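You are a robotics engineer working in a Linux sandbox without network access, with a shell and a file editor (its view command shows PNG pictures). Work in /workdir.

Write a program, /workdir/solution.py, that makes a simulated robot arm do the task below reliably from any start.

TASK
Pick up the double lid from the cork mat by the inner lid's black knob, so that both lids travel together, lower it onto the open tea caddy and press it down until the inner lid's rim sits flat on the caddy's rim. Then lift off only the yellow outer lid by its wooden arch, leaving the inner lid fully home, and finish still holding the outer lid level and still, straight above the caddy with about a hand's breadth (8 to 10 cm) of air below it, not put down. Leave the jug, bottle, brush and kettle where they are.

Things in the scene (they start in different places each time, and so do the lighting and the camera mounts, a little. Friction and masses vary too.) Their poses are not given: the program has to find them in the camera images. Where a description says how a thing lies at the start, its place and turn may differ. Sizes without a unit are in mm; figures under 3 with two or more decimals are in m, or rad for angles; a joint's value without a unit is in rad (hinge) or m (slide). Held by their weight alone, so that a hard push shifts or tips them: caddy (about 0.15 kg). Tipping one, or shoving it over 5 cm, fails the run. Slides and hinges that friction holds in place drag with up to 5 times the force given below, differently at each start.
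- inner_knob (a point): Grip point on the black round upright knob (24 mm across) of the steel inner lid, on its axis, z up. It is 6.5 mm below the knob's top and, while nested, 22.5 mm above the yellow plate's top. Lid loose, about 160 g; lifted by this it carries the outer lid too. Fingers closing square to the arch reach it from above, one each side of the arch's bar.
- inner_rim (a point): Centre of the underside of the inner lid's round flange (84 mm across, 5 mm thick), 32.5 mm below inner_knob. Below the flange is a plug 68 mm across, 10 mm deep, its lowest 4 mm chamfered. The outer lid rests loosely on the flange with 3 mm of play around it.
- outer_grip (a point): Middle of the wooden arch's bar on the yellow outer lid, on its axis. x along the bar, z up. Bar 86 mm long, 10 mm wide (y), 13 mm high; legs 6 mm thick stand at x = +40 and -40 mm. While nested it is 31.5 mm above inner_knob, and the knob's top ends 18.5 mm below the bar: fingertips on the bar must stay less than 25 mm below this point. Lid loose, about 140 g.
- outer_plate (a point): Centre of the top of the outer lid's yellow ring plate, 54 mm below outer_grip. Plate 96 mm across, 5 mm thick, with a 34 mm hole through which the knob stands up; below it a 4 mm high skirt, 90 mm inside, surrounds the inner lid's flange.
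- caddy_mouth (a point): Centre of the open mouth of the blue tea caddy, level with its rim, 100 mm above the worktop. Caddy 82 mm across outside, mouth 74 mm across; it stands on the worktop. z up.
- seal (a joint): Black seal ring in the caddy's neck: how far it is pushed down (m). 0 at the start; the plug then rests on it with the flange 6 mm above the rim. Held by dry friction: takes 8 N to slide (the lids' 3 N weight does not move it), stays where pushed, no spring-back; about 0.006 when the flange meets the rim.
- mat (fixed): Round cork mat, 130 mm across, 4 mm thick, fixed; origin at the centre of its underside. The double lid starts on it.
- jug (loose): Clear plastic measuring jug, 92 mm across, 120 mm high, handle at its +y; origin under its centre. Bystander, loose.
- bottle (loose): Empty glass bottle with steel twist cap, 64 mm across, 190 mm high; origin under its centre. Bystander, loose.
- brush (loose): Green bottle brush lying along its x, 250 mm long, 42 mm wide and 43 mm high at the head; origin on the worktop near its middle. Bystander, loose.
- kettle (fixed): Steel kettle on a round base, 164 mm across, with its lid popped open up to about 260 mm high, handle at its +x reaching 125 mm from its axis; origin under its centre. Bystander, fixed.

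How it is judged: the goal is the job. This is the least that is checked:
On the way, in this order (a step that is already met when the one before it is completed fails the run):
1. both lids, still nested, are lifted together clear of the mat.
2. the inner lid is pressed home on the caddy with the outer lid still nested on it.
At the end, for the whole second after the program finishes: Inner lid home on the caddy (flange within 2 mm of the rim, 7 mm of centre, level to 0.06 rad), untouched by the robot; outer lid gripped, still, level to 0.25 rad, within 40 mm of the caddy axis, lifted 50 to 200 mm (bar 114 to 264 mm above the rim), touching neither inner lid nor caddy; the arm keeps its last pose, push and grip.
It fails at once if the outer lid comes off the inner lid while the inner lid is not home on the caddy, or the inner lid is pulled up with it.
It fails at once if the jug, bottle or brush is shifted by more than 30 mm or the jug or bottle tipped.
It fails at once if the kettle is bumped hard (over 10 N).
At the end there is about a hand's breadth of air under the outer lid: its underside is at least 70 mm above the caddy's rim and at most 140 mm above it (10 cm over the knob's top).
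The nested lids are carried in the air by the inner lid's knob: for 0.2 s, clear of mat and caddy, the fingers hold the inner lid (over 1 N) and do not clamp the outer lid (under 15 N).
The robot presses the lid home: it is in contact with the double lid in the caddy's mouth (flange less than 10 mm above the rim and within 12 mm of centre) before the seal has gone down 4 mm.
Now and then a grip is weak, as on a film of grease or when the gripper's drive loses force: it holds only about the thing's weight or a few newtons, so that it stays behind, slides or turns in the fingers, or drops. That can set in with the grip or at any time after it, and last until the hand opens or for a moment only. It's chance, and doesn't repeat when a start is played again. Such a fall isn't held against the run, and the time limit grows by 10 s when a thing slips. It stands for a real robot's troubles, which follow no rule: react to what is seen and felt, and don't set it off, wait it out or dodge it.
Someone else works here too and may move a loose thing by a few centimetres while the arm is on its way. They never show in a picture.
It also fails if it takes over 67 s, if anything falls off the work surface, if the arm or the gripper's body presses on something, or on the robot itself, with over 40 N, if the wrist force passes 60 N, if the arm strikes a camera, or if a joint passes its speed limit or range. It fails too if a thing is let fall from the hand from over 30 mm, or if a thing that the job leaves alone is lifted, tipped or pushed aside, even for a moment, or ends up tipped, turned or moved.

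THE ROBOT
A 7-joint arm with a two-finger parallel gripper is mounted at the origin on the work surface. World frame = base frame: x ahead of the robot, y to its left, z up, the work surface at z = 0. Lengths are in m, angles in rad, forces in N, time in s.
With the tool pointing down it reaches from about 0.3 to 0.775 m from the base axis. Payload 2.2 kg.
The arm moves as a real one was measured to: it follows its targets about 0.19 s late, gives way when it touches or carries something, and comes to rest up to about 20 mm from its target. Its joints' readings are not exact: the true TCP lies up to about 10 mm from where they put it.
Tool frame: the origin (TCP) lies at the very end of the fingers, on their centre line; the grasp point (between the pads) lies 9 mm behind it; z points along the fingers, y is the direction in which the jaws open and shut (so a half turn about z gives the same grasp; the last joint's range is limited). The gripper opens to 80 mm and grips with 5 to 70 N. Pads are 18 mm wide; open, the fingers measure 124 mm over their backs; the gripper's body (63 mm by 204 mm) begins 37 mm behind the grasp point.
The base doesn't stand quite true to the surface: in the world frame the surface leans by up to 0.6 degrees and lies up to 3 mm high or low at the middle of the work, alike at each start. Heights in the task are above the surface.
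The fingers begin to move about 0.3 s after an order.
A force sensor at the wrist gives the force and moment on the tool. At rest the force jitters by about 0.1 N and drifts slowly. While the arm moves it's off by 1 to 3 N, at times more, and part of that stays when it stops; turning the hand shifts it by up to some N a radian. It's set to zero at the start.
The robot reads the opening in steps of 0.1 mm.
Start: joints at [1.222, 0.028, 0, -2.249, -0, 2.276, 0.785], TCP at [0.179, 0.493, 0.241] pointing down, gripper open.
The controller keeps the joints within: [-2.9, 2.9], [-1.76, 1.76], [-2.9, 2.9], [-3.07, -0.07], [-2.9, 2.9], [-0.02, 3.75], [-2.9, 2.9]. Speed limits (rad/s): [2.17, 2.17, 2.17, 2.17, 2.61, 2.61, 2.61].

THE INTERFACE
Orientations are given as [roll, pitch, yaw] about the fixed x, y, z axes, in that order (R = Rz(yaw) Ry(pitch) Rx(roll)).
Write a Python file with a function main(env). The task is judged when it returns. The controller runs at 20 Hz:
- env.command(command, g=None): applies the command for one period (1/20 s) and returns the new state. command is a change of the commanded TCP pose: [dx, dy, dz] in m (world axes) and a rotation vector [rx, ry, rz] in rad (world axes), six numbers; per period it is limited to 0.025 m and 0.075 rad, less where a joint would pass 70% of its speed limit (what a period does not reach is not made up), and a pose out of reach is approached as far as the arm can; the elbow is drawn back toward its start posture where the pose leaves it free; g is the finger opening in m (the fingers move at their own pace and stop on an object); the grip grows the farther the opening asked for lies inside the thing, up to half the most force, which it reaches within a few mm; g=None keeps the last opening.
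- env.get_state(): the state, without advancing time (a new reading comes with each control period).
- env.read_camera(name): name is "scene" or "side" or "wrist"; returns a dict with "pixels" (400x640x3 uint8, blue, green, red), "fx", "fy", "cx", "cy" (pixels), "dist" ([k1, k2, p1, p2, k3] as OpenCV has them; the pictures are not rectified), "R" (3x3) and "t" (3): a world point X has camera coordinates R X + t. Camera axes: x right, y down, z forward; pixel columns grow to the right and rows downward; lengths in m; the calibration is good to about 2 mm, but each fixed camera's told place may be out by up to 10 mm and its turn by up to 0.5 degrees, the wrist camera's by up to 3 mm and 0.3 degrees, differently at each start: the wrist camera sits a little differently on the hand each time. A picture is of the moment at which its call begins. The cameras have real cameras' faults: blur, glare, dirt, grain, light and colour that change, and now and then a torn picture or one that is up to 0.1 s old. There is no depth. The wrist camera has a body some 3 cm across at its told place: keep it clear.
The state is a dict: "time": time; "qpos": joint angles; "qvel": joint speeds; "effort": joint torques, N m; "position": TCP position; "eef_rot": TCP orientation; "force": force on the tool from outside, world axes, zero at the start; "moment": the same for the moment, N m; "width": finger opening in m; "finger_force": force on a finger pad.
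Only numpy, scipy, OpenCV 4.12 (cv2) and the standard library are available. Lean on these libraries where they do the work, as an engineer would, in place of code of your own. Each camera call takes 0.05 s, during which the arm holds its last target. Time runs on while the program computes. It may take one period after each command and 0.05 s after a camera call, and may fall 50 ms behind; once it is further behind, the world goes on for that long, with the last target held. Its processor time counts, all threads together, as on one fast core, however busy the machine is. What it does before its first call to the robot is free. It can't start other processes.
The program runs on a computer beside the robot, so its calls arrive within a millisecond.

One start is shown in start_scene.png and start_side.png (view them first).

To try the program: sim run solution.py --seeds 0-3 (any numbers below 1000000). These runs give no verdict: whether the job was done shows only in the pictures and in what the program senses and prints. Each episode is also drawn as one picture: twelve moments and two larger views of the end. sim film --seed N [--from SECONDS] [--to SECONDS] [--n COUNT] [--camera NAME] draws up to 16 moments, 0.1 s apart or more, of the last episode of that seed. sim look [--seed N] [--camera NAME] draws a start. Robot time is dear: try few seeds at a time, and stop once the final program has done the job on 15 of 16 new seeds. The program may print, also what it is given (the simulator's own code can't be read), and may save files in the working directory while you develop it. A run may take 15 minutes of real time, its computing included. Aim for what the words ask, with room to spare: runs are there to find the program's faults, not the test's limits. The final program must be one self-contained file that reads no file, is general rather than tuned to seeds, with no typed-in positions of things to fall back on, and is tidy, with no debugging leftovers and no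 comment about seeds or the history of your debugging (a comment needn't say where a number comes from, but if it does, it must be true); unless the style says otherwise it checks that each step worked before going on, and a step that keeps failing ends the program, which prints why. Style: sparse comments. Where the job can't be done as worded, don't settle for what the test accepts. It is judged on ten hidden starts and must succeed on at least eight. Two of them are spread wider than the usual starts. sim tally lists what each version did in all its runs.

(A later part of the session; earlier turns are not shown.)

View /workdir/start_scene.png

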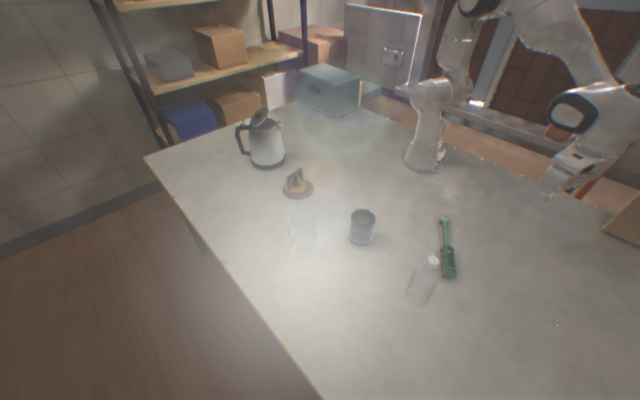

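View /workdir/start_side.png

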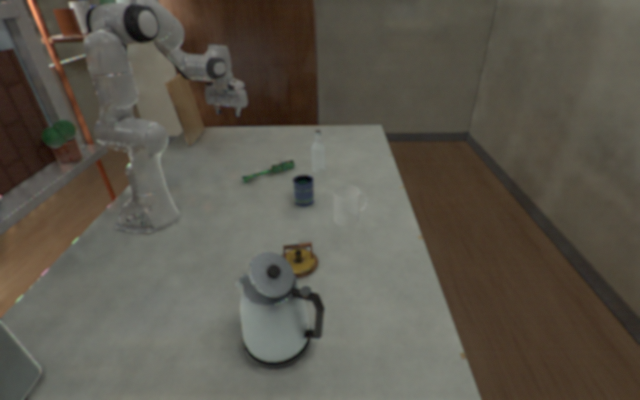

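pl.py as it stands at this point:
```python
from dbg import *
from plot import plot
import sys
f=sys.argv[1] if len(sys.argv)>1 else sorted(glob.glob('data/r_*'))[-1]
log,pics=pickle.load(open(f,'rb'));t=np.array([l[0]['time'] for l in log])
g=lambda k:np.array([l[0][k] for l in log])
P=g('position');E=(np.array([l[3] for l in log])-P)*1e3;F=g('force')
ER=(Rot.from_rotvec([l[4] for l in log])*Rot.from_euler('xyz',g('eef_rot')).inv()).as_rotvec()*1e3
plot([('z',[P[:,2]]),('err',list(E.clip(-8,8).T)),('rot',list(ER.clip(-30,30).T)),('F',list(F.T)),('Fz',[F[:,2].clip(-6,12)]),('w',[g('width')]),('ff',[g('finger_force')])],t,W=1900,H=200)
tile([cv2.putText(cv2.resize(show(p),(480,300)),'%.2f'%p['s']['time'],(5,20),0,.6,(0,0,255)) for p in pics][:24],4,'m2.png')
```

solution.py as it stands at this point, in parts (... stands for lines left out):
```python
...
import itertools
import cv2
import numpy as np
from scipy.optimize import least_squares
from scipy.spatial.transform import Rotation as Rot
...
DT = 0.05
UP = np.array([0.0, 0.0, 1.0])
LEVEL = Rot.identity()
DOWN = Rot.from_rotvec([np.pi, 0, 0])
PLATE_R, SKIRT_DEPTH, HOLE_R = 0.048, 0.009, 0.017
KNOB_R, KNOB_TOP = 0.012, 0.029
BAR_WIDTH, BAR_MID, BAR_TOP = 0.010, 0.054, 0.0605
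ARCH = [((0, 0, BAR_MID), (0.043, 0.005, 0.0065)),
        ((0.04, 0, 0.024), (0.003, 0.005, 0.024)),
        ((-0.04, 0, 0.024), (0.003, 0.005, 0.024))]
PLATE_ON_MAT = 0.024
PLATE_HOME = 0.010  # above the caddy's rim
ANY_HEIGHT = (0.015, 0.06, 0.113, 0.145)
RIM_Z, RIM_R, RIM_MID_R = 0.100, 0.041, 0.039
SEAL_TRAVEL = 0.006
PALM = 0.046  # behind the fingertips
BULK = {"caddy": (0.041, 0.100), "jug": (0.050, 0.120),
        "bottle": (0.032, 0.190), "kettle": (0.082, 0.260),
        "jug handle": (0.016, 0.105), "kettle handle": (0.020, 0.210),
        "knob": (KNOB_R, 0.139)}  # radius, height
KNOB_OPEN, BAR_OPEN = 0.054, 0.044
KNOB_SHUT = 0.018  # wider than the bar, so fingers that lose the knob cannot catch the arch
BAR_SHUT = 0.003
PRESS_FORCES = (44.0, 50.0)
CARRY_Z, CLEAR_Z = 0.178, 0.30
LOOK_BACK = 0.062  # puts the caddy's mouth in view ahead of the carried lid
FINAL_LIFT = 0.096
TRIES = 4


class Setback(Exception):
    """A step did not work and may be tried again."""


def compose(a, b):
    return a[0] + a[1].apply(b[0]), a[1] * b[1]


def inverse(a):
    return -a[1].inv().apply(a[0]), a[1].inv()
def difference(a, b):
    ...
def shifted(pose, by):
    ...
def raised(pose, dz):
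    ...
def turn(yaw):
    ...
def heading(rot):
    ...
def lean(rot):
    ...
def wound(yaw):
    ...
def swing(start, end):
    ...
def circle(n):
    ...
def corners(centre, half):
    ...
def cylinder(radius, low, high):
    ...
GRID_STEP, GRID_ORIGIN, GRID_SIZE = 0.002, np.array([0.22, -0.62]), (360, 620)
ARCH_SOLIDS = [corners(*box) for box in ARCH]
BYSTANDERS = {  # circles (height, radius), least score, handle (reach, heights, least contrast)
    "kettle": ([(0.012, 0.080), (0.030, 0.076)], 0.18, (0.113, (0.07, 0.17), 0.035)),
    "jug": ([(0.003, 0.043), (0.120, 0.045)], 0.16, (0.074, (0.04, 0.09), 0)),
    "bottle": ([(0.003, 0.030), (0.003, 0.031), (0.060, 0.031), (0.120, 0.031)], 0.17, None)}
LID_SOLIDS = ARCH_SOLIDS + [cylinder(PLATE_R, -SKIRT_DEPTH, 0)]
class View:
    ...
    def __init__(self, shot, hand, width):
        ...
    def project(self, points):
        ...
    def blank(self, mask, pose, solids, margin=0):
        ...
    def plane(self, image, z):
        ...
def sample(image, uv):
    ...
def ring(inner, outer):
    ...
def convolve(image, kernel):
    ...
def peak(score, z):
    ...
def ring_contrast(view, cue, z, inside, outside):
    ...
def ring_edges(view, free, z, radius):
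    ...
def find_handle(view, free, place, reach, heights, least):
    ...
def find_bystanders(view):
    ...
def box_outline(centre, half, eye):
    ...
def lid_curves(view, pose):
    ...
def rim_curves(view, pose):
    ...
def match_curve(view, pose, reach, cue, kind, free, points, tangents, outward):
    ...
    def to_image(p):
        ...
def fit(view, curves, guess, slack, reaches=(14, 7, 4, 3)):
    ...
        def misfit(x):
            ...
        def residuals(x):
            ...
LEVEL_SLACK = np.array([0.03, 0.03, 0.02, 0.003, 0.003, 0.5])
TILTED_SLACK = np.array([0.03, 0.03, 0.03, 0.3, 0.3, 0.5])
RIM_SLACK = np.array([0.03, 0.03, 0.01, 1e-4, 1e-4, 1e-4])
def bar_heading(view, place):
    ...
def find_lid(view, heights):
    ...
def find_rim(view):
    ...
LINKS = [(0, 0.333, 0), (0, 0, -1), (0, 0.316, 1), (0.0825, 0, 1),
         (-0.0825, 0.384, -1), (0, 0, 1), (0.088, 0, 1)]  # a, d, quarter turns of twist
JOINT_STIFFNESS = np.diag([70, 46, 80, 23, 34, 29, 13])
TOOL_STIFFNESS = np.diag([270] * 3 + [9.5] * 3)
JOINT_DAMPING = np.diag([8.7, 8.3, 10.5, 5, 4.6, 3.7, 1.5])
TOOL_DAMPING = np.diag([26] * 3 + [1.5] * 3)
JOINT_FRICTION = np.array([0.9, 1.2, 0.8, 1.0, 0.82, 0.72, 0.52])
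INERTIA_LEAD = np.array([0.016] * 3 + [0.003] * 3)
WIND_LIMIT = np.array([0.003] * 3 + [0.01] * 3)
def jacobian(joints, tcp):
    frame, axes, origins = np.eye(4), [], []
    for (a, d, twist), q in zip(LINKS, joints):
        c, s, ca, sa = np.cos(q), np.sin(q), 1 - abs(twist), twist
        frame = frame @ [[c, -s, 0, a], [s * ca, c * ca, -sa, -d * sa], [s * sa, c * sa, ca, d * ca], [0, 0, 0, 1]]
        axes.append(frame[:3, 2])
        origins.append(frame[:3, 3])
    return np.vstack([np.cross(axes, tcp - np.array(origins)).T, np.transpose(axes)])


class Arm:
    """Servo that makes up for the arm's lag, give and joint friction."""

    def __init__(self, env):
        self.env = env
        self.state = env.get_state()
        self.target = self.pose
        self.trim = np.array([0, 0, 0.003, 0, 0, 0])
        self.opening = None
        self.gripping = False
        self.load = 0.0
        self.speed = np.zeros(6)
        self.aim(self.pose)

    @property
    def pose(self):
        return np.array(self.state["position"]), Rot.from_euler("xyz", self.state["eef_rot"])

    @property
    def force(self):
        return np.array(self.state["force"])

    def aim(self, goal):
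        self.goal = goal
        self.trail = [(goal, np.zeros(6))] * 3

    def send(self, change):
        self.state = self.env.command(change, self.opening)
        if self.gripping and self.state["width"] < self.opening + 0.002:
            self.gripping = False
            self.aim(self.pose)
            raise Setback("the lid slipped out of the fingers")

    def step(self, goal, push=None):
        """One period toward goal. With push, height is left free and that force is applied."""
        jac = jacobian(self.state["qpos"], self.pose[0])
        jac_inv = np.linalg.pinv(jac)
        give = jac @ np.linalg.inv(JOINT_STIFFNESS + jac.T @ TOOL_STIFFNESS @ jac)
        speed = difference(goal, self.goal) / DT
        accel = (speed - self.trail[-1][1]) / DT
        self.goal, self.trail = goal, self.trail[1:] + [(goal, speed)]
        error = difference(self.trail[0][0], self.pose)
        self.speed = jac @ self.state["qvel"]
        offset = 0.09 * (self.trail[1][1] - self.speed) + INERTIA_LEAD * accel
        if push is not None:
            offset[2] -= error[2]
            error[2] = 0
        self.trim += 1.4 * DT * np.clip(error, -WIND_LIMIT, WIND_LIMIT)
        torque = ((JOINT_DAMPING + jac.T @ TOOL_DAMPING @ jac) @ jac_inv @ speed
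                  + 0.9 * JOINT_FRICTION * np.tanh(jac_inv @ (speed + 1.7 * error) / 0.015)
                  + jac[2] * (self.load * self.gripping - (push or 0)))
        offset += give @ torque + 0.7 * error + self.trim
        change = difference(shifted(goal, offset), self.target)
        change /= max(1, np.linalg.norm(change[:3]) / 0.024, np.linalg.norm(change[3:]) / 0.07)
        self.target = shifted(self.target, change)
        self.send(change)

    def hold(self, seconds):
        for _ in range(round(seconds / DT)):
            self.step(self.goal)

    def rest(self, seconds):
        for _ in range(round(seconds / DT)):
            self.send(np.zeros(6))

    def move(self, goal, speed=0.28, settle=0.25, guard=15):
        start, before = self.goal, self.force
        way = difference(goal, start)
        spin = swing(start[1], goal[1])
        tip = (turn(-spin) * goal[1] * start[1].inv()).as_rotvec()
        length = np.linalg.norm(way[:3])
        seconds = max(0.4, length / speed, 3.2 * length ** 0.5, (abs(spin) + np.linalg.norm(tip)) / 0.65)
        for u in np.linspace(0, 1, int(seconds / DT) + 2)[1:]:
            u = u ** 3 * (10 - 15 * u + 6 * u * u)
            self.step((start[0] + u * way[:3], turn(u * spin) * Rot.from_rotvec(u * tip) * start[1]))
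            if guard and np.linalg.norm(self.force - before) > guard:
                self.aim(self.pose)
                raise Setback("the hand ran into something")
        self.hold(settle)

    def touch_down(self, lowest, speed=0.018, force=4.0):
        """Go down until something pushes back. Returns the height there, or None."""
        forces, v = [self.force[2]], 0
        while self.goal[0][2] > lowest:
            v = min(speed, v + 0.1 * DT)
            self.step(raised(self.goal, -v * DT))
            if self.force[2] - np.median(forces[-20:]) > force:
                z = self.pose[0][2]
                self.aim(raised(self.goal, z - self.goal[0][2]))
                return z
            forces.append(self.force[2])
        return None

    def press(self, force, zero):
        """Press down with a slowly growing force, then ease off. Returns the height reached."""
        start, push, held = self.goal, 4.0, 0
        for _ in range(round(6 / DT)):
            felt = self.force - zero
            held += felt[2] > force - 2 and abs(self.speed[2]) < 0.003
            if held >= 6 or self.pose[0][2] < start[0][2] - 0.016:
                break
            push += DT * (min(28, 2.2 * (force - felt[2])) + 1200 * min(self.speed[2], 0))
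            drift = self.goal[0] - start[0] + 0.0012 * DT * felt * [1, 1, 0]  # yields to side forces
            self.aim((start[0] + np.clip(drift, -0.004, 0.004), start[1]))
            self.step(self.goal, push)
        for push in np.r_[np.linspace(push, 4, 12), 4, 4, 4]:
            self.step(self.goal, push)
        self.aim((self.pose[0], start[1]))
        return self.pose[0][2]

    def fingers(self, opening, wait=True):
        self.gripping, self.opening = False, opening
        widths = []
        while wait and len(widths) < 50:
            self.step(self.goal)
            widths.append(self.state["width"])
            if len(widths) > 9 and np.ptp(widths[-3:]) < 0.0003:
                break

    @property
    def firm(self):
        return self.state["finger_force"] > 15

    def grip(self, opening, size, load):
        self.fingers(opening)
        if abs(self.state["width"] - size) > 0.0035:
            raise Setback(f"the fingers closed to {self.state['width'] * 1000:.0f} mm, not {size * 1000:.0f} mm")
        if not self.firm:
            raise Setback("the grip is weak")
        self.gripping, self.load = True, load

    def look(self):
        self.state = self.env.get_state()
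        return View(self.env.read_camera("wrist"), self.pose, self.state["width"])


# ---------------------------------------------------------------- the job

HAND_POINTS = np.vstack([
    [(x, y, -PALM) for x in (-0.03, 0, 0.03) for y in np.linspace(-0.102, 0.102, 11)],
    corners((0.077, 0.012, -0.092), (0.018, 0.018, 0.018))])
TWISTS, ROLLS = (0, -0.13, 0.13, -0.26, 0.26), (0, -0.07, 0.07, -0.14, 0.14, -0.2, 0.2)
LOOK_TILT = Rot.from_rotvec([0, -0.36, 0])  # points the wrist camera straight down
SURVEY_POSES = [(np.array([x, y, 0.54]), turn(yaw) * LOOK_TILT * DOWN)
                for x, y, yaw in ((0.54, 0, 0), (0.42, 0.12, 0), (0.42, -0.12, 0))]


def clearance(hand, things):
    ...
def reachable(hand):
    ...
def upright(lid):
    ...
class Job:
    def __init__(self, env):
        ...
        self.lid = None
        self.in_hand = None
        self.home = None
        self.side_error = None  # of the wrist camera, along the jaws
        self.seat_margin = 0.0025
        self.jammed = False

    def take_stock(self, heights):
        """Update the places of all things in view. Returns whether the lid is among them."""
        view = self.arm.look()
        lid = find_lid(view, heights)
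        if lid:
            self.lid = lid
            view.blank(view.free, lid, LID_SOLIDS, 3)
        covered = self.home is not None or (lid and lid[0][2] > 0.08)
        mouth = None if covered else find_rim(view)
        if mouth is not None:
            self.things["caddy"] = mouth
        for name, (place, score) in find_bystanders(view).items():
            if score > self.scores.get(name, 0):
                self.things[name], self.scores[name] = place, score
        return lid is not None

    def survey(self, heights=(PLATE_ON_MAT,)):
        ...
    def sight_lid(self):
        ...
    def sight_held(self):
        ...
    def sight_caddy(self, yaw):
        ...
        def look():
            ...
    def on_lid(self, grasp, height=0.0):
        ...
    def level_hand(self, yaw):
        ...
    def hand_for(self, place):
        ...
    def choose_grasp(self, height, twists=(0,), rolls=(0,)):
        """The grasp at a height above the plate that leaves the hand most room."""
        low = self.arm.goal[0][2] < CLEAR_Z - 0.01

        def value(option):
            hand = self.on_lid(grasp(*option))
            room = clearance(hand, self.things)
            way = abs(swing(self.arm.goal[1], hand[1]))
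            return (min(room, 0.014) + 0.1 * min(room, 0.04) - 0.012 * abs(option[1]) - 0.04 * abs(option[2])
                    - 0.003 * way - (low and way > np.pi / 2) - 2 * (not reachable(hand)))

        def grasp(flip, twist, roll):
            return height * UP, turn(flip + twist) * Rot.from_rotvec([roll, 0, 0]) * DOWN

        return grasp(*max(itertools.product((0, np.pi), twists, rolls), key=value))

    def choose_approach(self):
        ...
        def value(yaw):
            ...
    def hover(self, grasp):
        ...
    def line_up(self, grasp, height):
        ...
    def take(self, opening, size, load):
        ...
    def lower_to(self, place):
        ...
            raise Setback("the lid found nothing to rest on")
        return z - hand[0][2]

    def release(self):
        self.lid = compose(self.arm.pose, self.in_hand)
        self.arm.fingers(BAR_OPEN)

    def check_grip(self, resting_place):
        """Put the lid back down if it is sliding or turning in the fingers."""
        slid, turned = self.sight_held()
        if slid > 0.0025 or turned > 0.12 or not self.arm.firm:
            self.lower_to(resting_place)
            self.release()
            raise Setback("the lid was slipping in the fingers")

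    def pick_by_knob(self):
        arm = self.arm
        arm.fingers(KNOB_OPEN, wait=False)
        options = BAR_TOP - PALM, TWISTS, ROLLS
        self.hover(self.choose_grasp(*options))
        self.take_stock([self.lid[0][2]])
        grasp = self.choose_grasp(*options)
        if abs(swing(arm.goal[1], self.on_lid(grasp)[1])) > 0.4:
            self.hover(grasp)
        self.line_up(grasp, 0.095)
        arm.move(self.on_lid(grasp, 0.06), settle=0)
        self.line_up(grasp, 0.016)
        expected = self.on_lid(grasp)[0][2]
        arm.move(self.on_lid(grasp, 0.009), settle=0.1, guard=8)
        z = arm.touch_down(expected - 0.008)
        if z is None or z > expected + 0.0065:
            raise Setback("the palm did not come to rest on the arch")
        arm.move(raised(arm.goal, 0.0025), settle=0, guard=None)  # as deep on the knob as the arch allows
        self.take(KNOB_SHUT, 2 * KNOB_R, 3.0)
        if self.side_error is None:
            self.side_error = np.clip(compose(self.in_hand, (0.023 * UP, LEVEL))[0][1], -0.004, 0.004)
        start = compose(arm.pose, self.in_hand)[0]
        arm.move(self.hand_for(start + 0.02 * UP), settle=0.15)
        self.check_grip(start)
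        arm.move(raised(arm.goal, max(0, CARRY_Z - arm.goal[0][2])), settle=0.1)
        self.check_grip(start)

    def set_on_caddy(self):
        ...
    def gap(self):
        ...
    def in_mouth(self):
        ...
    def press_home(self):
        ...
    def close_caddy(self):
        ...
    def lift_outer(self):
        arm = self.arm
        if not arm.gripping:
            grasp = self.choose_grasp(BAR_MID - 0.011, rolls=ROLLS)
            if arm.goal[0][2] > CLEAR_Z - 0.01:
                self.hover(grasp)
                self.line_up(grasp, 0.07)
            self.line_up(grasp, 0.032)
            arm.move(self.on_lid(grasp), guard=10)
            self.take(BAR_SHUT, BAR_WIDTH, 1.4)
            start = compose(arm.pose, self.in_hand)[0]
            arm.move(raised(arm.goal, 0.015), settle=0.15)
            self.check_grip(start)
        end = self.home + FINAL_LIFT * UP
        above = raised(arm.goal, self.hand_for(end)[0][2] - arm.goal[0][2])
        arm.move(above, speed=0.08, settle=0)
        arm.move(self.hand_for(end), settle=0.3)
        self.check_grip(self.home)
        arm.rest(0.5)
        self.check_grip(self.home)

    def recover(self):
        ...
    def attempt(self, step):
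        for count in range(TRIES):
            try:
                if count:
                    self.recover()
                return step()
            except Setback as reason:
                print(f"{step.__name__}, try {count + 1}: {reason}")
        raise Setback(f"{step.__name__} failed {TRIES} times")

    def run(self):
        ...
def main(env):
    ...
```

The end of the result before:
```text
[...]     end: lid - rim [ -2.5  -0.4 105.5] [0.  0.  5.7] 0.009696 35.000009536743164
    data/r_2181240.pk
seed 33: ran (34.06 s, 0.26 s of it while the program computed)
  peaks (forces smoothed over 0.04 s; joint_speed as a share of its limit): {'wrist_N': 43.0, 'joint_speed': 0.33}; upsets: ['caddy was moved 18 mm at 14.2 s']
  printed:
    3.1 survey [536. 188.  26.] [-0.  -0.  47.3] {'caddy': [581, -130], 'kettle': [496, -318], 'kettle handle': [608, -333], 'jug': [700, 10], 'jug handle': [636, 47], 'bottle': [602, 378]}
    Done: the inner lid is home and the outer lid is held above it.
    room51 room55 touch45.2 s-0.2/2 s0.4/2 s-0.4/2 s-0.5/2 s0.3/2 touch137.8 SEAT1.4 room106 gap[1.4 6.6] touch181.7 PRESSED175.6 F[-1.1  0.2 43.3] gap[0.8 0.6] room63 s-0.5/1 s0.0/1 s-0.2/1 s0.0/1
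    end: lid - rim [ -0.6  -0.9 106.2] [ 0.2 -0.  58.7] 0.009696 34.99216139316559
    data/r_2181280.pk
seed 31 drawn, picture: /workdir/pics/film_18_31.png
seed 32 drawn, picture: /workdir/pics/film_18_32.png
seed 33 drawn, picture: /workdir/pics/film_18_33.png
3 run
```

```bash
cd /workdir; python3 pl.py data/r_2180155.pk; cp m.png m3.png; cp m2.png m4.png; python3 pl.py data/r_2181661.pk
```

View /workdir/m.png

View /workdir/m3.png

View /workdir/m4.png

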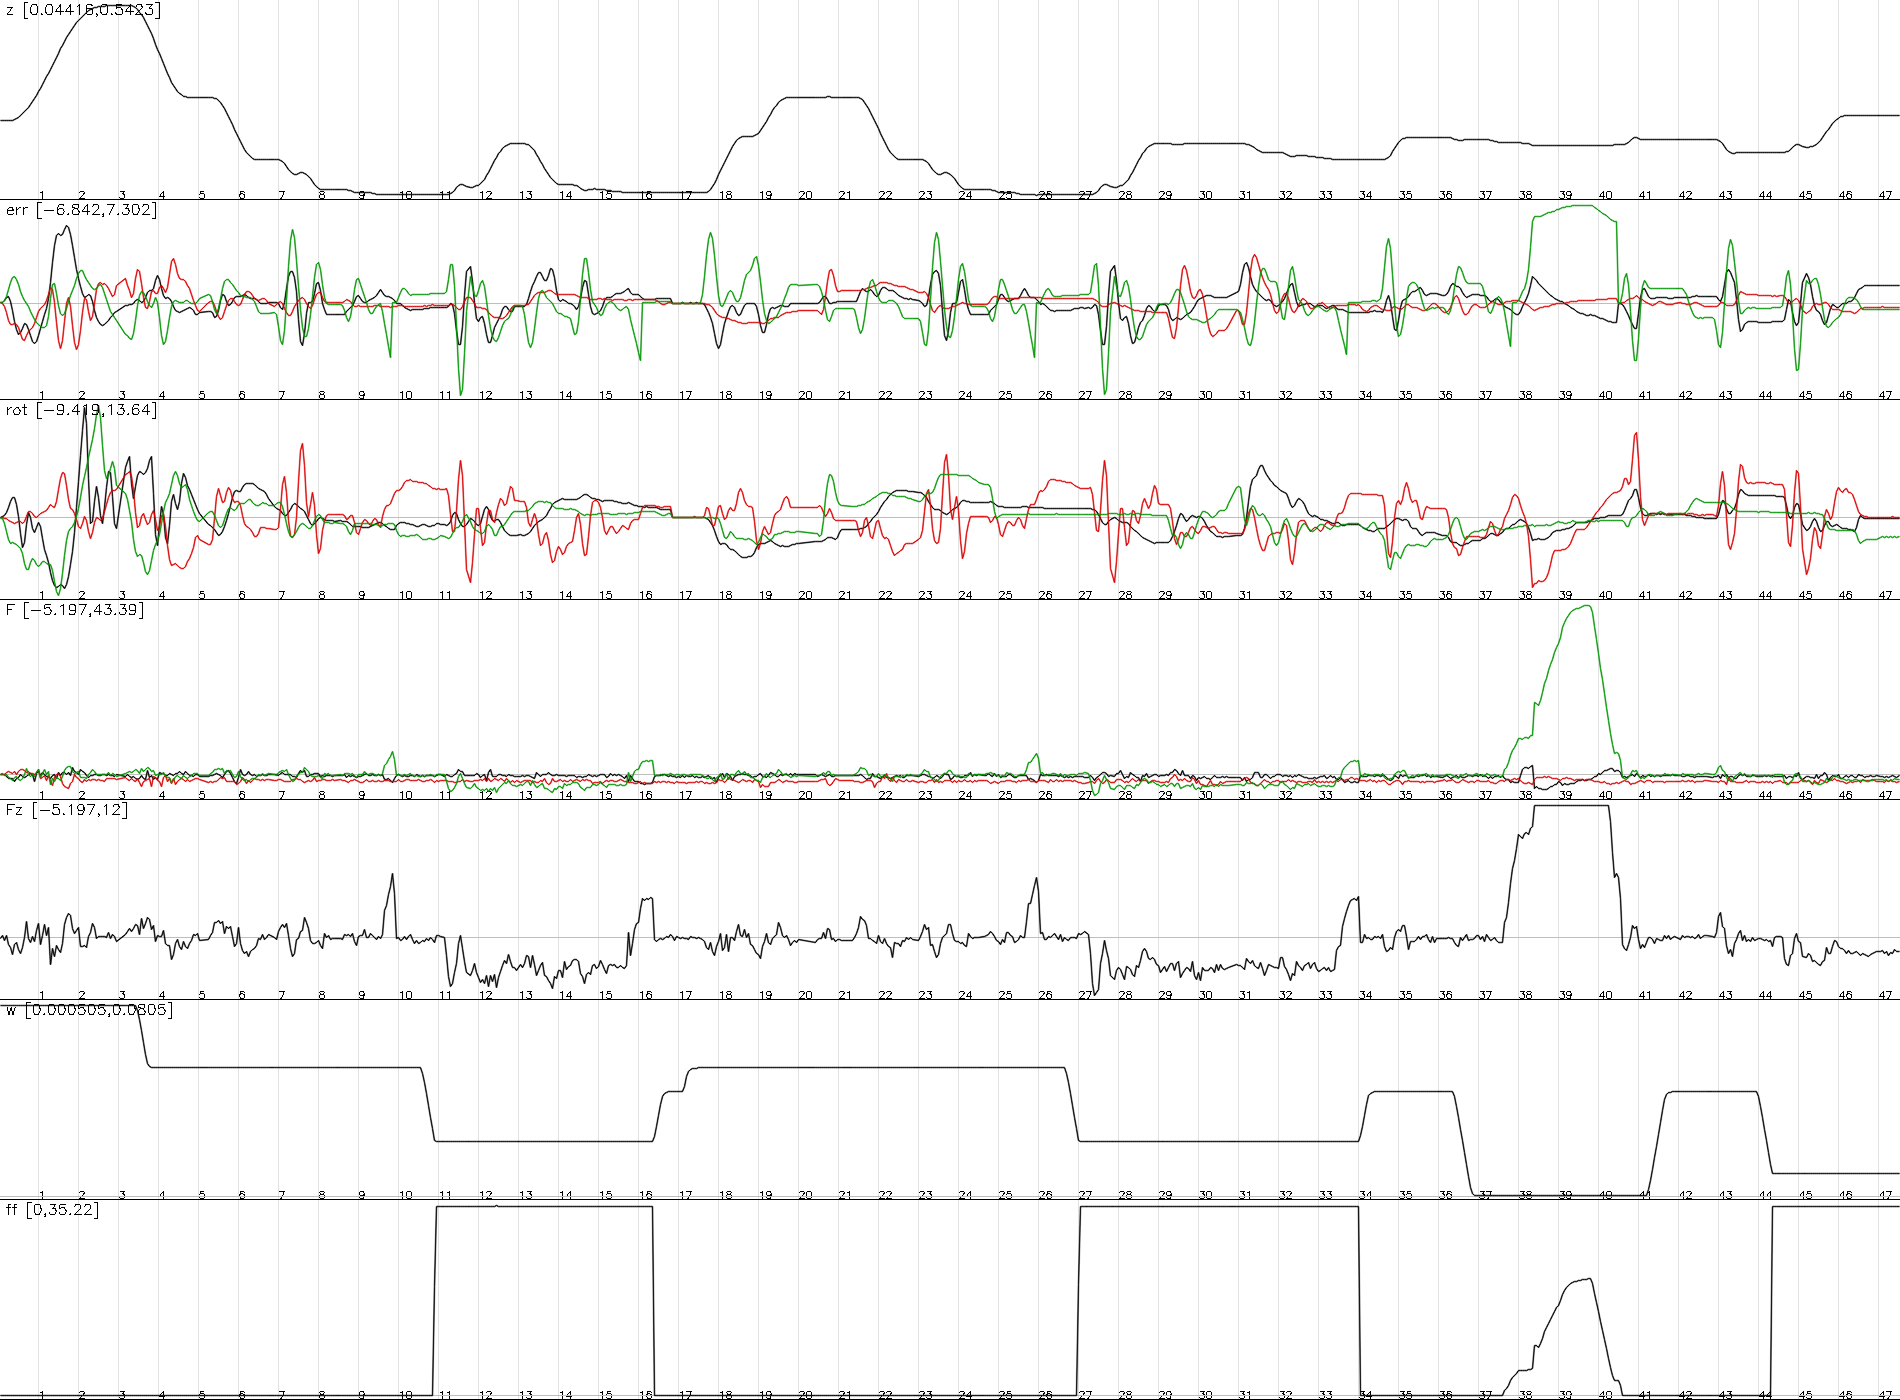

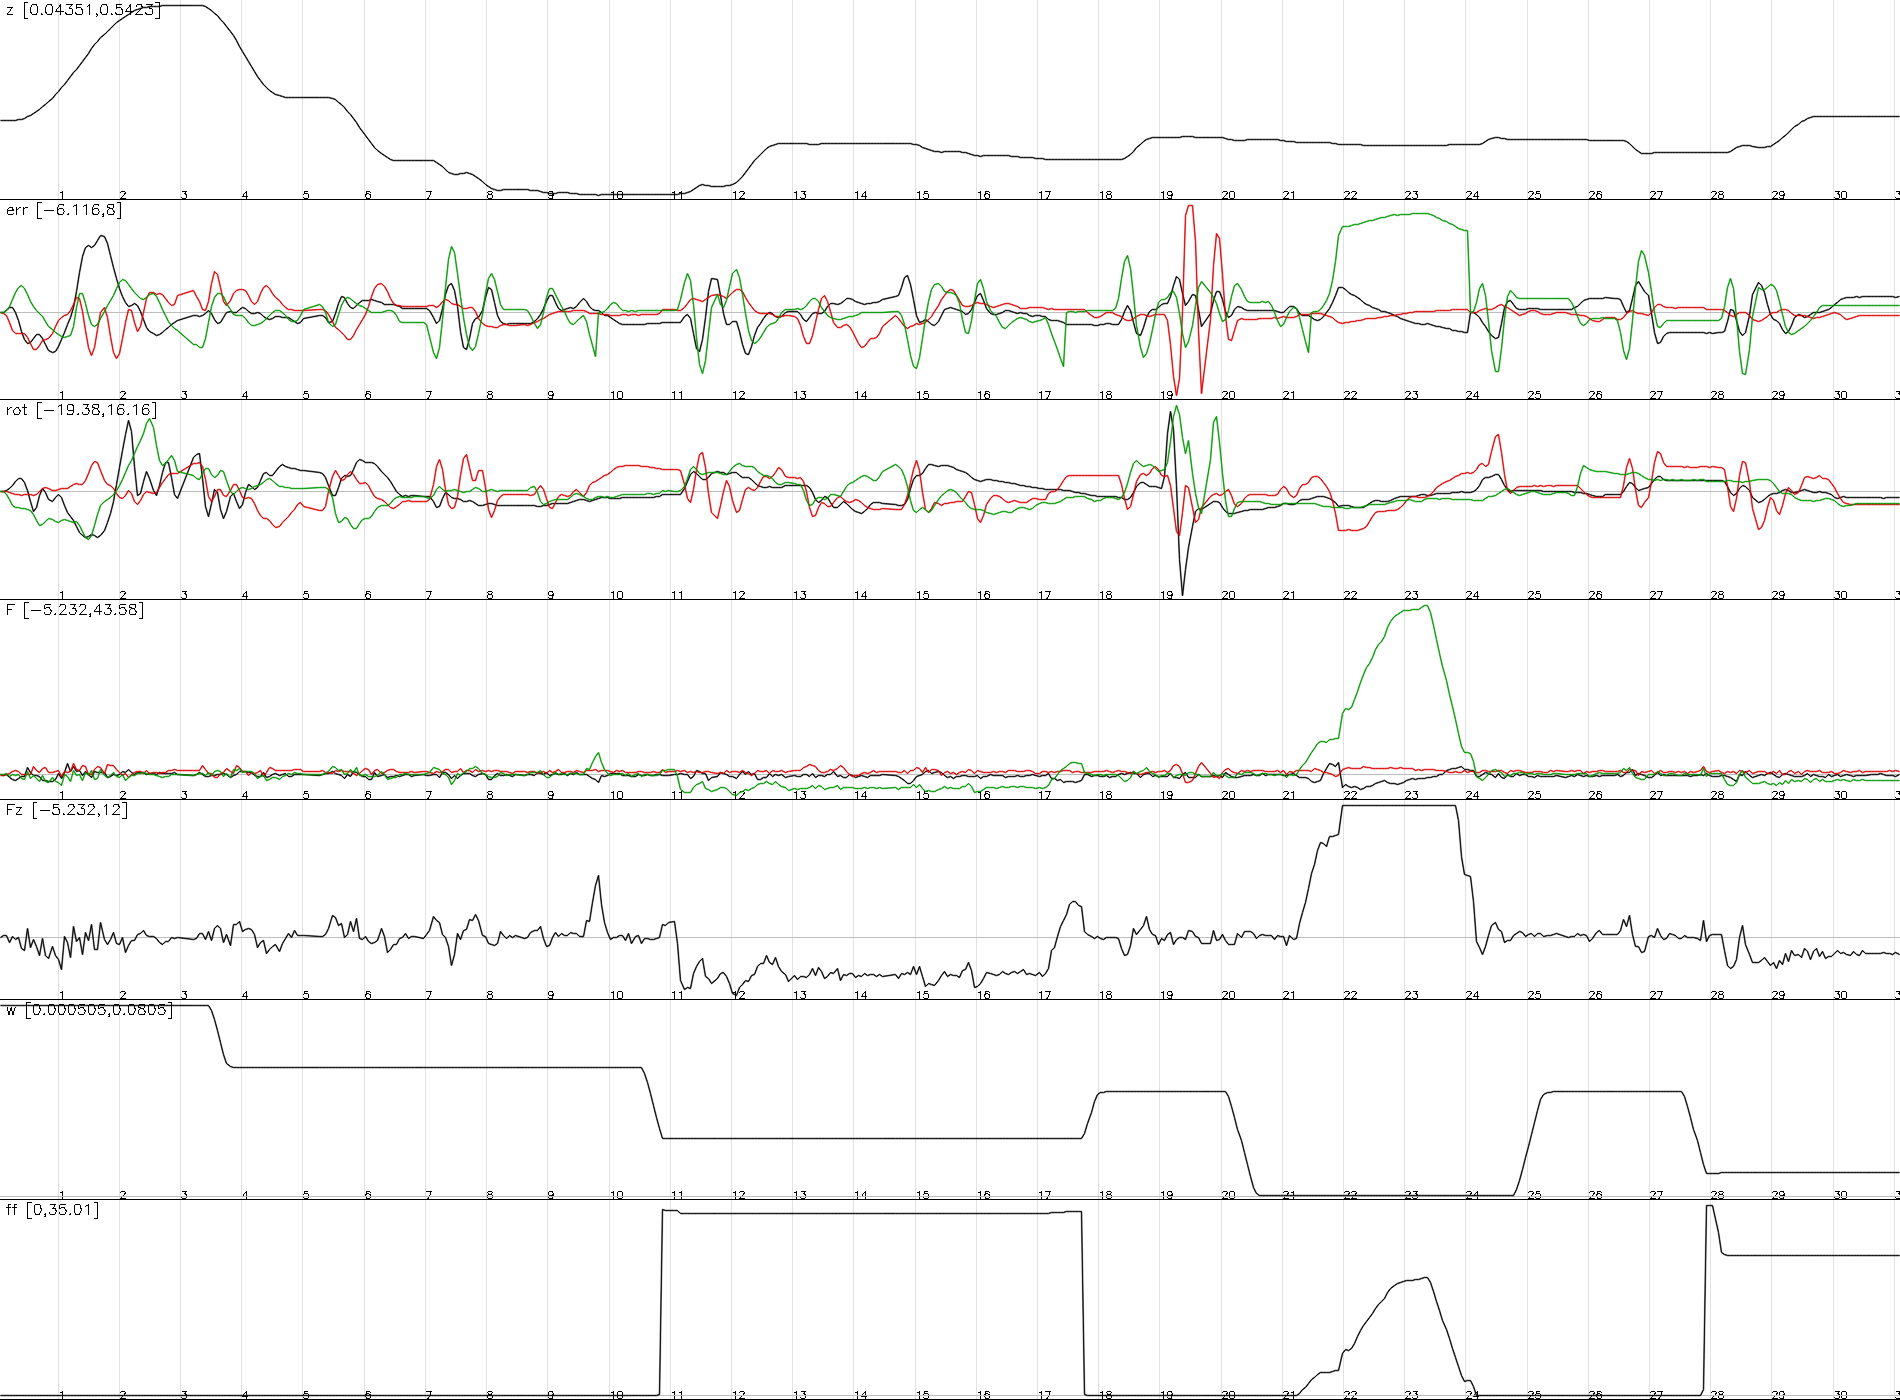

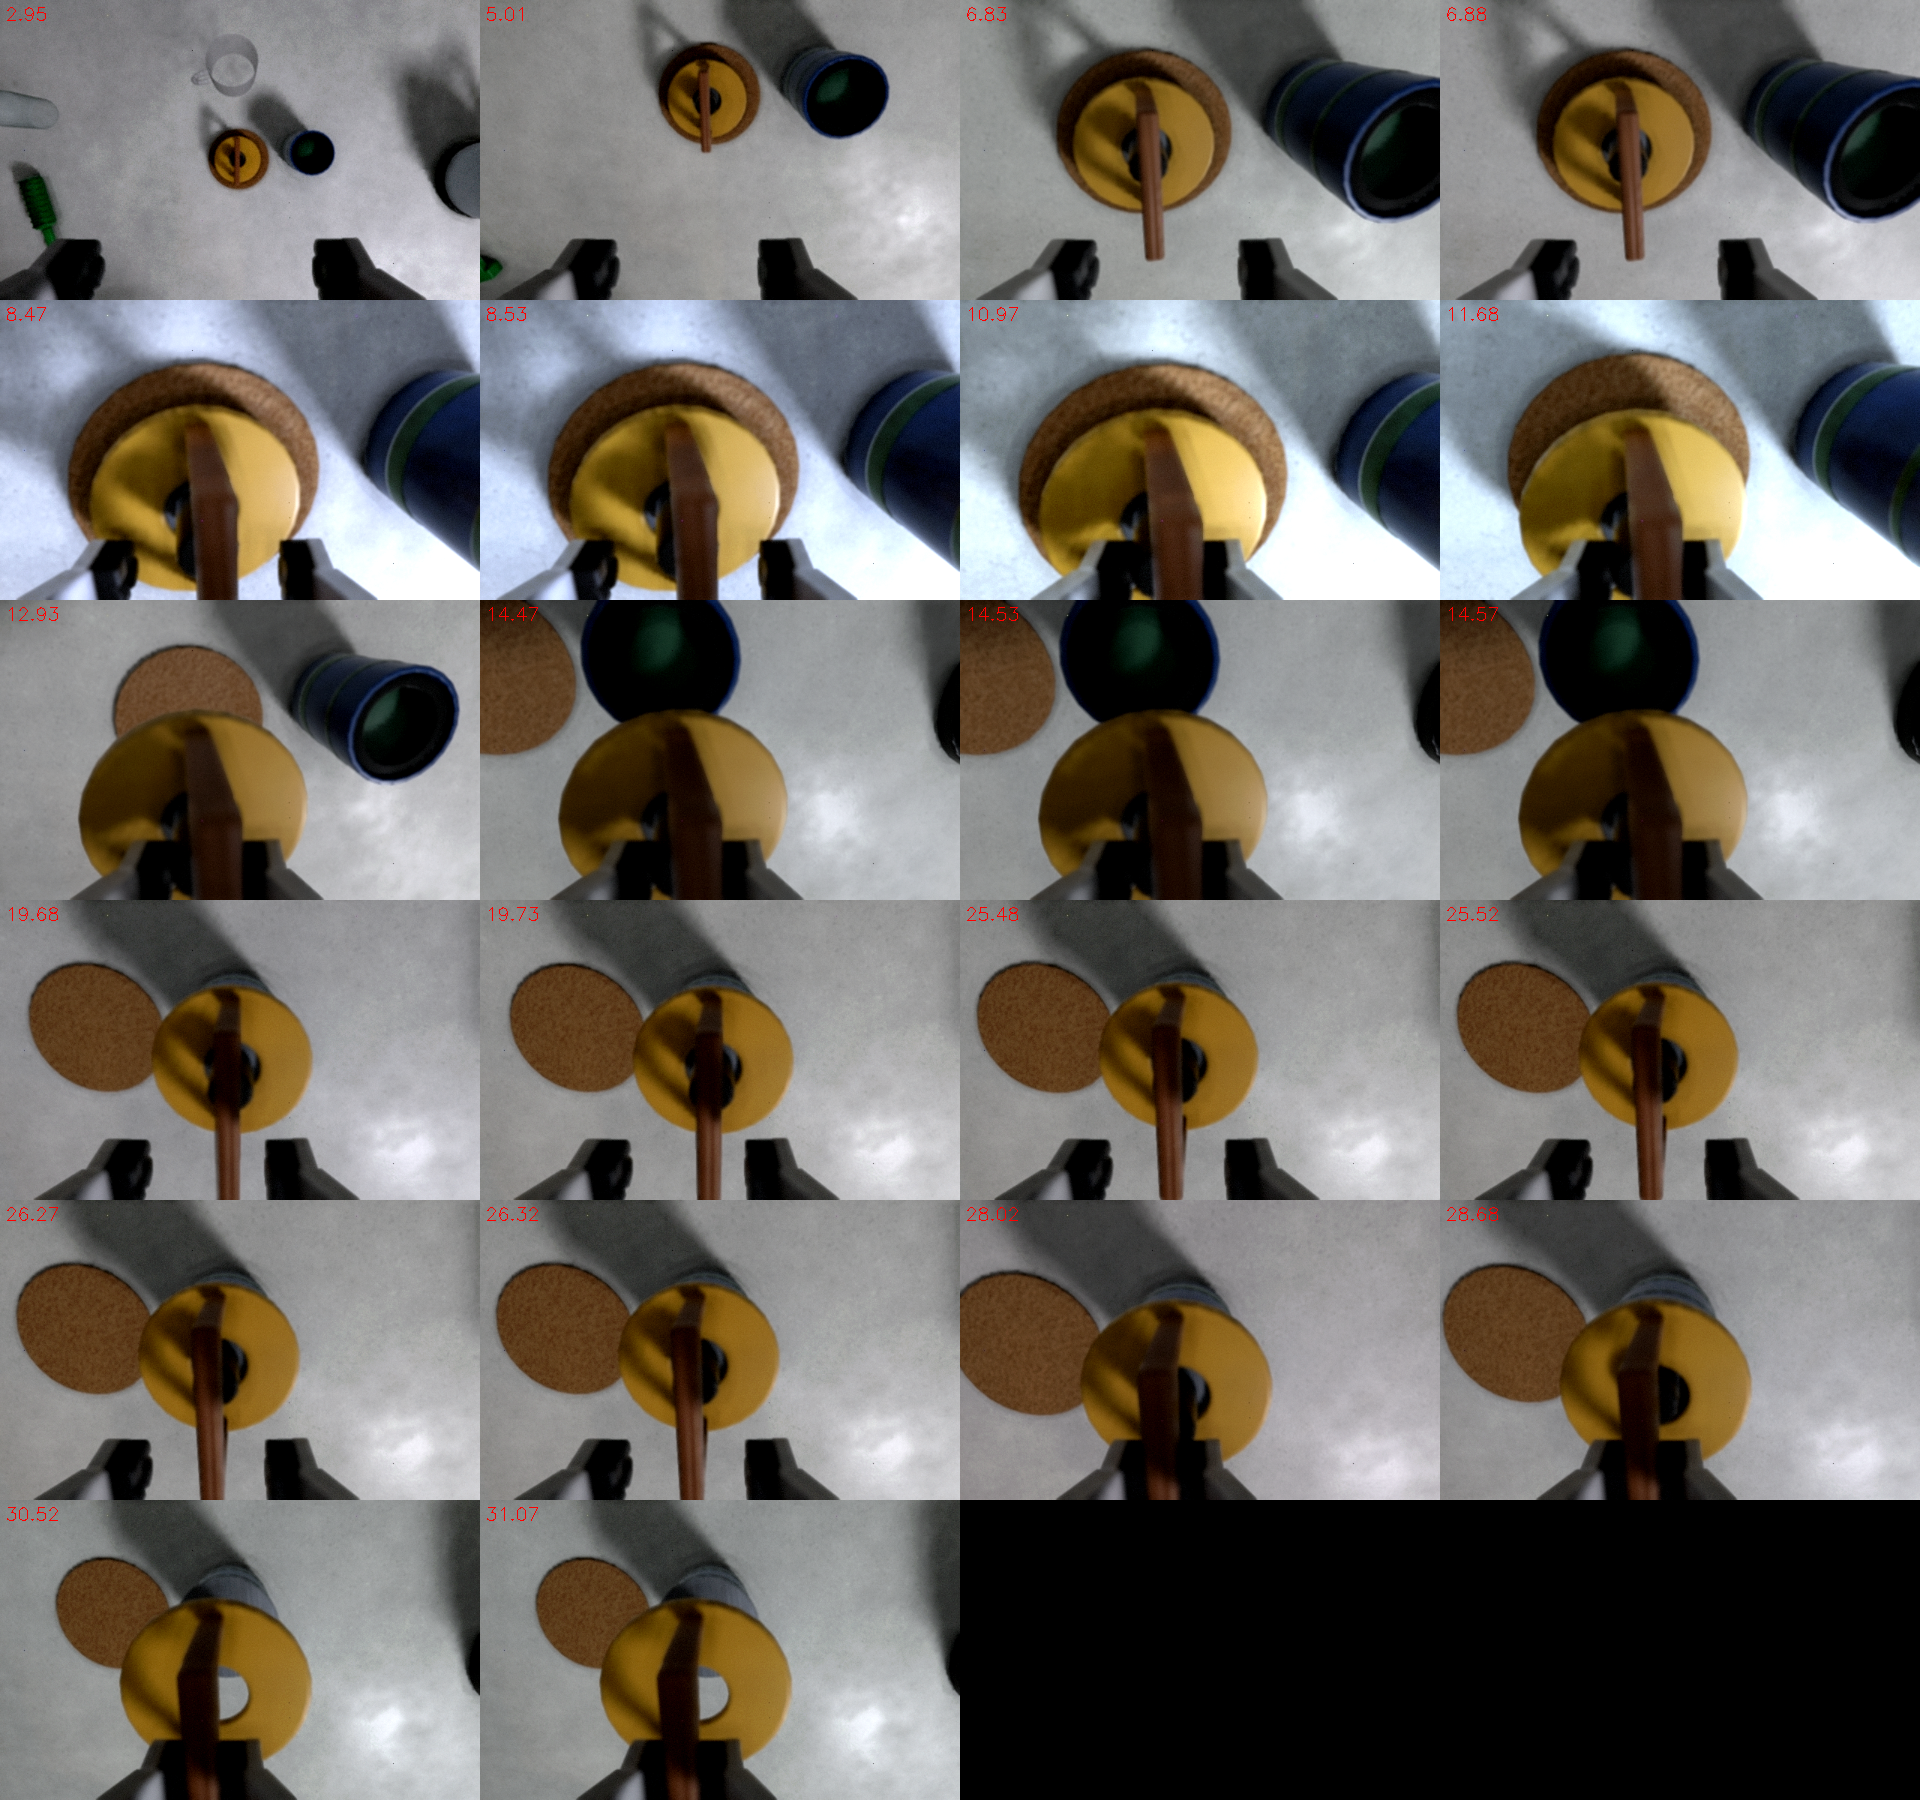

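```bash
cd /workdir; python3 - <<'E'
s=open('solution.py').read()
def rep(a,b):
    global s
    assert s.count(a)==1,a
    s=s.replace(a,b)
rep('''        seconds = max(0.4, length / speed, 3.2 * length ** 0.5, (abs(spin) + np.linalg.norm(tip)) / 0.65)
''','''        angle = abs(spin) + 2 * np.linalg.norm(tip)
        seconds = max(length / speed, 0.25 + 2.8 * length ** 0.5, 0.3 + angle / 0.8)
''')
rep("(0, -0.07, 0.07, -0.14, 0.14, -0.2, 0.2)","(0, -0.06, 0.06, -0.12, 0.12, -0.18, 0.18)")
rep('["finger_force"] > 15','["finger_force"] > 28')
rep('''def compose(a, b):''','''class Regrip(Setback):
    """The lid has been put back down and the open hand is still around it."""


def compose(a, b):''')
rep('''    def check_grip(self, resting_place):''','''    def check_grip(self, resting_place, limit=0.0025):''')
rep("slid > 0.0025 or","slid > limit or")
rep('raise Setback("the lid was slipping in the fingers")','raise Regrip("the grip was giving way")')
rep('''        arm.rest(0.5)
        self.check_grip(self.home)''','''        arm.rest(0.7)
        self.check_grip(self.home, limit=0.0012)''')
rep('''        self.hover(self.choose_grasp(*options))
        self.take_stock([self.lid[0][2]])
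        grasp = self.choose_grasp(*options)
        if abs(swing(arm.goal[1], self.on_lid(grasp)[1])) > 0.4:
            self.hover(grasp)
        self.line_up(grasp, 0.095)
        arm.move(self.on_lid(grasp, 0.06), settle=0)
''','''        grasp = self.choose_grasp(*options)
        if self.high_up:
            self.hover(grasp)
            self.take_stock([self.lid[0][2]])
            grasp = self.choose_grasp(*options)
            if abs(swing(arm.goal[1], self.on_lid(grasp)[1])) > 0.4:
                self.hover(grasp)
            self.line_up(grasp, 0.095)
''')
rep("if arm.goal[0][2] > CLEAR_Z - 0.01:","if self.high_up:")
rep('''        low = self.arm.goal[0][2] < CLEAR_Z - 0.01

''','')
rep("(low and way > np.pi / 2)","(way > np.pi / 2 and not self.high_up)")
rep('''    def take_stock(self''','''    @property
    def high_up(self):
        return self.arm.goal[0][2] > CLEAR_Z - 0.01

    def take_stock(self''')
rep('''        for count in range(TRIES):
            try:
                if count:
                    self.recover()
                return step()
            except Setback as reason:
''','''        back_off = False
        for count in range(TRIES):
            try:
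                if back_off:
                    self.recover()
                return step()
            except Setback as reason:
                back_off = not isinstance(reason, Regrip)
''')
rep('''        if not self.firm:
            raise Setback("the grip is weak")
''','''        if not self.firm:
            self.fingers(BAR_OPEN)
            raise Regrip("the grip is weak")
''')
rep('"""The lid has been put back down and the open hand is still around it."""','"""The lid is resting and the open hand is still around it."""')
open('solution.py','w').write(s)
E
echo '("j.home is None and a.state[\"position\"][2]>.17 and np.linalg.norm(a.speed[:2])>.15",8,0.028)' > fault.txt; sim run dev.py --seeds 40-41
echo '("j.home is not None and a.state[\"position\"][2]>.245",8,0.014)' > fault.txt; sim run dev.py --seeds 42-43
echo '("j.home is None and np.linalg.norm(a.state[\"position\"][:2]-j.things[\"caddy\"][:2])<.008",8,0.028)' > fault.txt; sim run dev.py --seeds 44; rm fault.txt
```

```text
seed 40: ran (43.5 s, 2.65 s of it while the program computed)
  peaks (forces smoothed over 0.04 s; joint_speed as a share of its limit): {'wrist_N': 22.67, 'joint_speed': 0.51}
  printed:
    3.3 survey [488.2 183.2  20.2] [  0.   -0.  -24.7] {'caddy': [483, -149], 'kettle': [520, -302], 'kettle handle': [632, -317], 'jug': [742, 20], 'jug handle': [779, 84], 'bottle': [632, 376]}
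    INJECT drop 13.825
    close_caddy, try 1: the lid slipped out of the fingers
    18.0 recovered [487.7 145.7  51.9] [  1.9  11.3 -73.7]
    close_caddy, try 2: the lid is not where it was
    28.6 survey [469.  175.1 -80.8] [9.2 5.  0.8] {'caddy': [483, -149], 'kettle': [520, -304], 'kettle handle': [632, -319], 'jug': [742, 20], 'jug handle': [779, 84], 'bottle': [466, 16]}
    28.6 recovered [469.  175.1 -80.8] [9.2 5.  0.8]
    close_caddy, try 3: the hand ran into something
    38.5 survey [468.7 178.  -86.9] [9.7 3.6 6.6] {'caddy': [483, -149], 'kettle': [520, -304], 'kettle handle': [632, -319], 'jug': [742, 20], 'jug handle': [779, 84], 'bottle': [466, 16]}
    38.5 recovered [468.7 178.  -86.9] [9.7 3.6 6.6]
    close_caddy, try 4: the hand ran into something
    Stopped: close_caddy failed 4 times
    room103 room100 touch44.8 s0.0/2 s0.2/2 s-1.1/2 room125 room125 room15 room15 room15 room15
    data/r_2183521.pk
seed 41: ran (48.83 s, 3.58 s of it while the program computed)
  peaks (forces smoothed over 0.04 s; joint_speed as a share of its limit): {'wrist_N': 6.1, 'joint_speed': 0.69}; upsets: ['caddy was moved 15 mm at 8.7 s']
  printed:
    3.2 survey [ 544.1 -228.    23.2] [-0.  -0.  54.3] {'caddy': [656, 58], 'kettle': [536, -442], 'kettle handle': [640, -399], 'jug': [594, 444], 'jug handle': [639, 385], 'bottle': [596, 366]}
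    INJECT drop 14.65
    close_caddy, try 1: the lid slipped out of the fingers
    18.7 recovered [428.7 -11.5  46.5] [20.2 13.4 67.6]
    close_caddy, try 2: the lid is not where it was
    30.0 survey [423.7 -12.7  30. ] [ 30.2  -4.1 -61.4] {'caddy': [657, 42], 'kettle': [536, -448], 'kettle handle': [640, -399], 'jug': [576, -74], 'jug handle': [508, -102], 'bottle': [596, 364]}
    30.0 recovered [423.7 -12.7  30. ] [ 30.2  -4.1 -61.4]
    close_caddy, try 3: the lid is not where it was
    42.3 survey [427.  -12.8  45.5] [ 29.7 -12.2 -51.6] {'caddy': [657, 42], 'kettle': [536, -448], 'kettle handle': [640, -399], 'jug': [576, -74], 'jug handle': [508, -102], 'bottle': [596, 366]}
    42.3 recovered [427.  -12.8  45.5] [ 29.7 -12.2 -51.6]
    close_caddy, try 4: the lid is not where it was
    Stopped: close_caddy failed 4 times
    room67 room68 touch42.6 s0.3/1 s0.5/1 s-1.0/1 room-0 room-0 room61 room61 room48 room48
    data/r_2183765.pk
seed 40 drawn, picture: /workdir/pics/film_20_40.png
seed 41 drawn, picture: /workdir/pics/film_20_41.png
2 run
seed 42: ran (55.77 s, 0.97 s of it while the program computed)
  peaks (forces smoothed over 0.04 s; joint_speed as a share of its limit): {'wrist_N': 42.92, 'joint_speed': 0.32}
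  printed:
    3.2 survey [ 513.3 -118.5   24.9] [-0.   0.  19.9] {'caddy': [625, 201], 'kettle': [472, -346], 'kettle handle': [374, -402], 'jug': [746, 22], 'jug handle': [709, 86], 'bottle': [632, 366]}
    close_caddy, try 1: the lid slipped out of the fingers
    15.6 recovered [ 509.  -117.    26.1] [-0.3  0.1 20.5]
    INJECT drop 42.2667
    lift_outer, try 1: the lid slipped out of the fingers
    45.8 recovered [625.7 199.2 112.8] [-0.6  0.3 36.8]
    Done: the inner lid is home and the outer lid is held above it.
    room48 room48 touch42.8 s0.2/2 room48 room48 touch42.8 s0.5/2 s0.4/2 s-0.6/2 s-0.3/2 touch140.0 SEAT-0.2 room57 gap[1.9 5.3] touch184.2 PRESSED178.0 F[-1.1 -0.1 43.6] gap[ 1.  -0.8] room58 s-0.3/3 s-0.2/2 room48 s-0.7/3 s-0.1/2 s-0.2/2 s-0.0/1
    end: lid - rim [  0.9  -0.5 105.4] [-0.  -0.1 37.2] 0.009696 34.99328792095184
    data/r_2185634.pk
seed 43: ran (44.95 s, 0.5 s of it while the program computed)
  peaks (forces smoothed over 0.04 s; joint_speed as a share of its limit): {'wrist_N': 43.56, 'joint_speed': 0.32}
  printed:
    3.2 survey [ 531.1 -197.4   20.4] [  0.    0.  -41.2] {'caddy': [580, -16], 'kettle': [520, -418], 'kettle handle': [629, -389], 'jug': [720, 42], 'jug handle': [646, 42], 'bottle': [612, 360]}
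    INJECT drop 31.325
    lift_outer, try 1: the lid slipped out of the fingers
    35.0 recovered [582.4 -10.6 113.5] [ -2.3  -1.2 -42.9]
    Done: the inner lid is home and the outer lid is held above it.
    room44 room46 touch42.8 s-0.5/2 s0.1/2 s-0.4/2 s0.7/2 touch138.2 SEAT-0.5 room107 gap[2.  4.8] touch182.2 PRESSED176.1 F[-0.9 -0.1 43.4] gap[ 1.3 -1.1] room64 s-0.9/1 s0.0/1 room64 s1.0/1 s0.0/1 s-0.0/1 s0.0/1
    end: lid - rim [ -0.3  -1.2 105.3] [  0.   -0.1 -43.2] 0.009696 34.99947488307953
    data/r_2185396.pk
seed 42 drawn, picture: /workdir/pics/film_22_42.png
seed 43 drawn, picture: /workdir/pics/film_22_43.png
2 run
seed 44: ran (36.41 s, 0.71 s of it while the program computed)
  peaks (forces smoothed over 0.04 s; joint_speed as a share of its limit): {'wrist_N': 44.71, 'joint_speed': 0.38}
  printed:
    3.5 survey [ 484.5 -195.9   22.2] [-0.  -0.  38.9] {'caddy': [403, 230], 'kettle': [576, -370], 'kettle handle': [689, -370], 'jug': [772, -40], 'jug handle': [824, 12], 'bottle': [636, 390]}
    INJECT drop 17.0417
    close_caddy, try 1: the lid slipped out of the fingers
    21.4 recovered [403.  232.6 118.1] [-0.2  0.1 39.6]
    Done: the inner lid is home and the outer lid is held above it.
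    room13[3.14, 0.0, -0.13] room14[3.14, 0.0, -0.13] touch42.4 s-0.4/1 s-0.4/1 s-0.1/1 s1.2/1 gap[1.5 0.4] room125 gap[0.3 2.2] touch180.6 PRESSED177.6 F[-2.7 -2.  45.1] gap[ 1.5 -0.8] room67 s-0.7/1 s0.1/0 s0.0/1 s0.0/1
    end: lid - rim [ -1.5  -1.4 104.9] [-0.1 -0.  39.8] 0.009696 34.99511003494263
    data/r_2186663.pk
seed 44 drawn, picture: /workdir/pics/film_23_44.png
1 run
```

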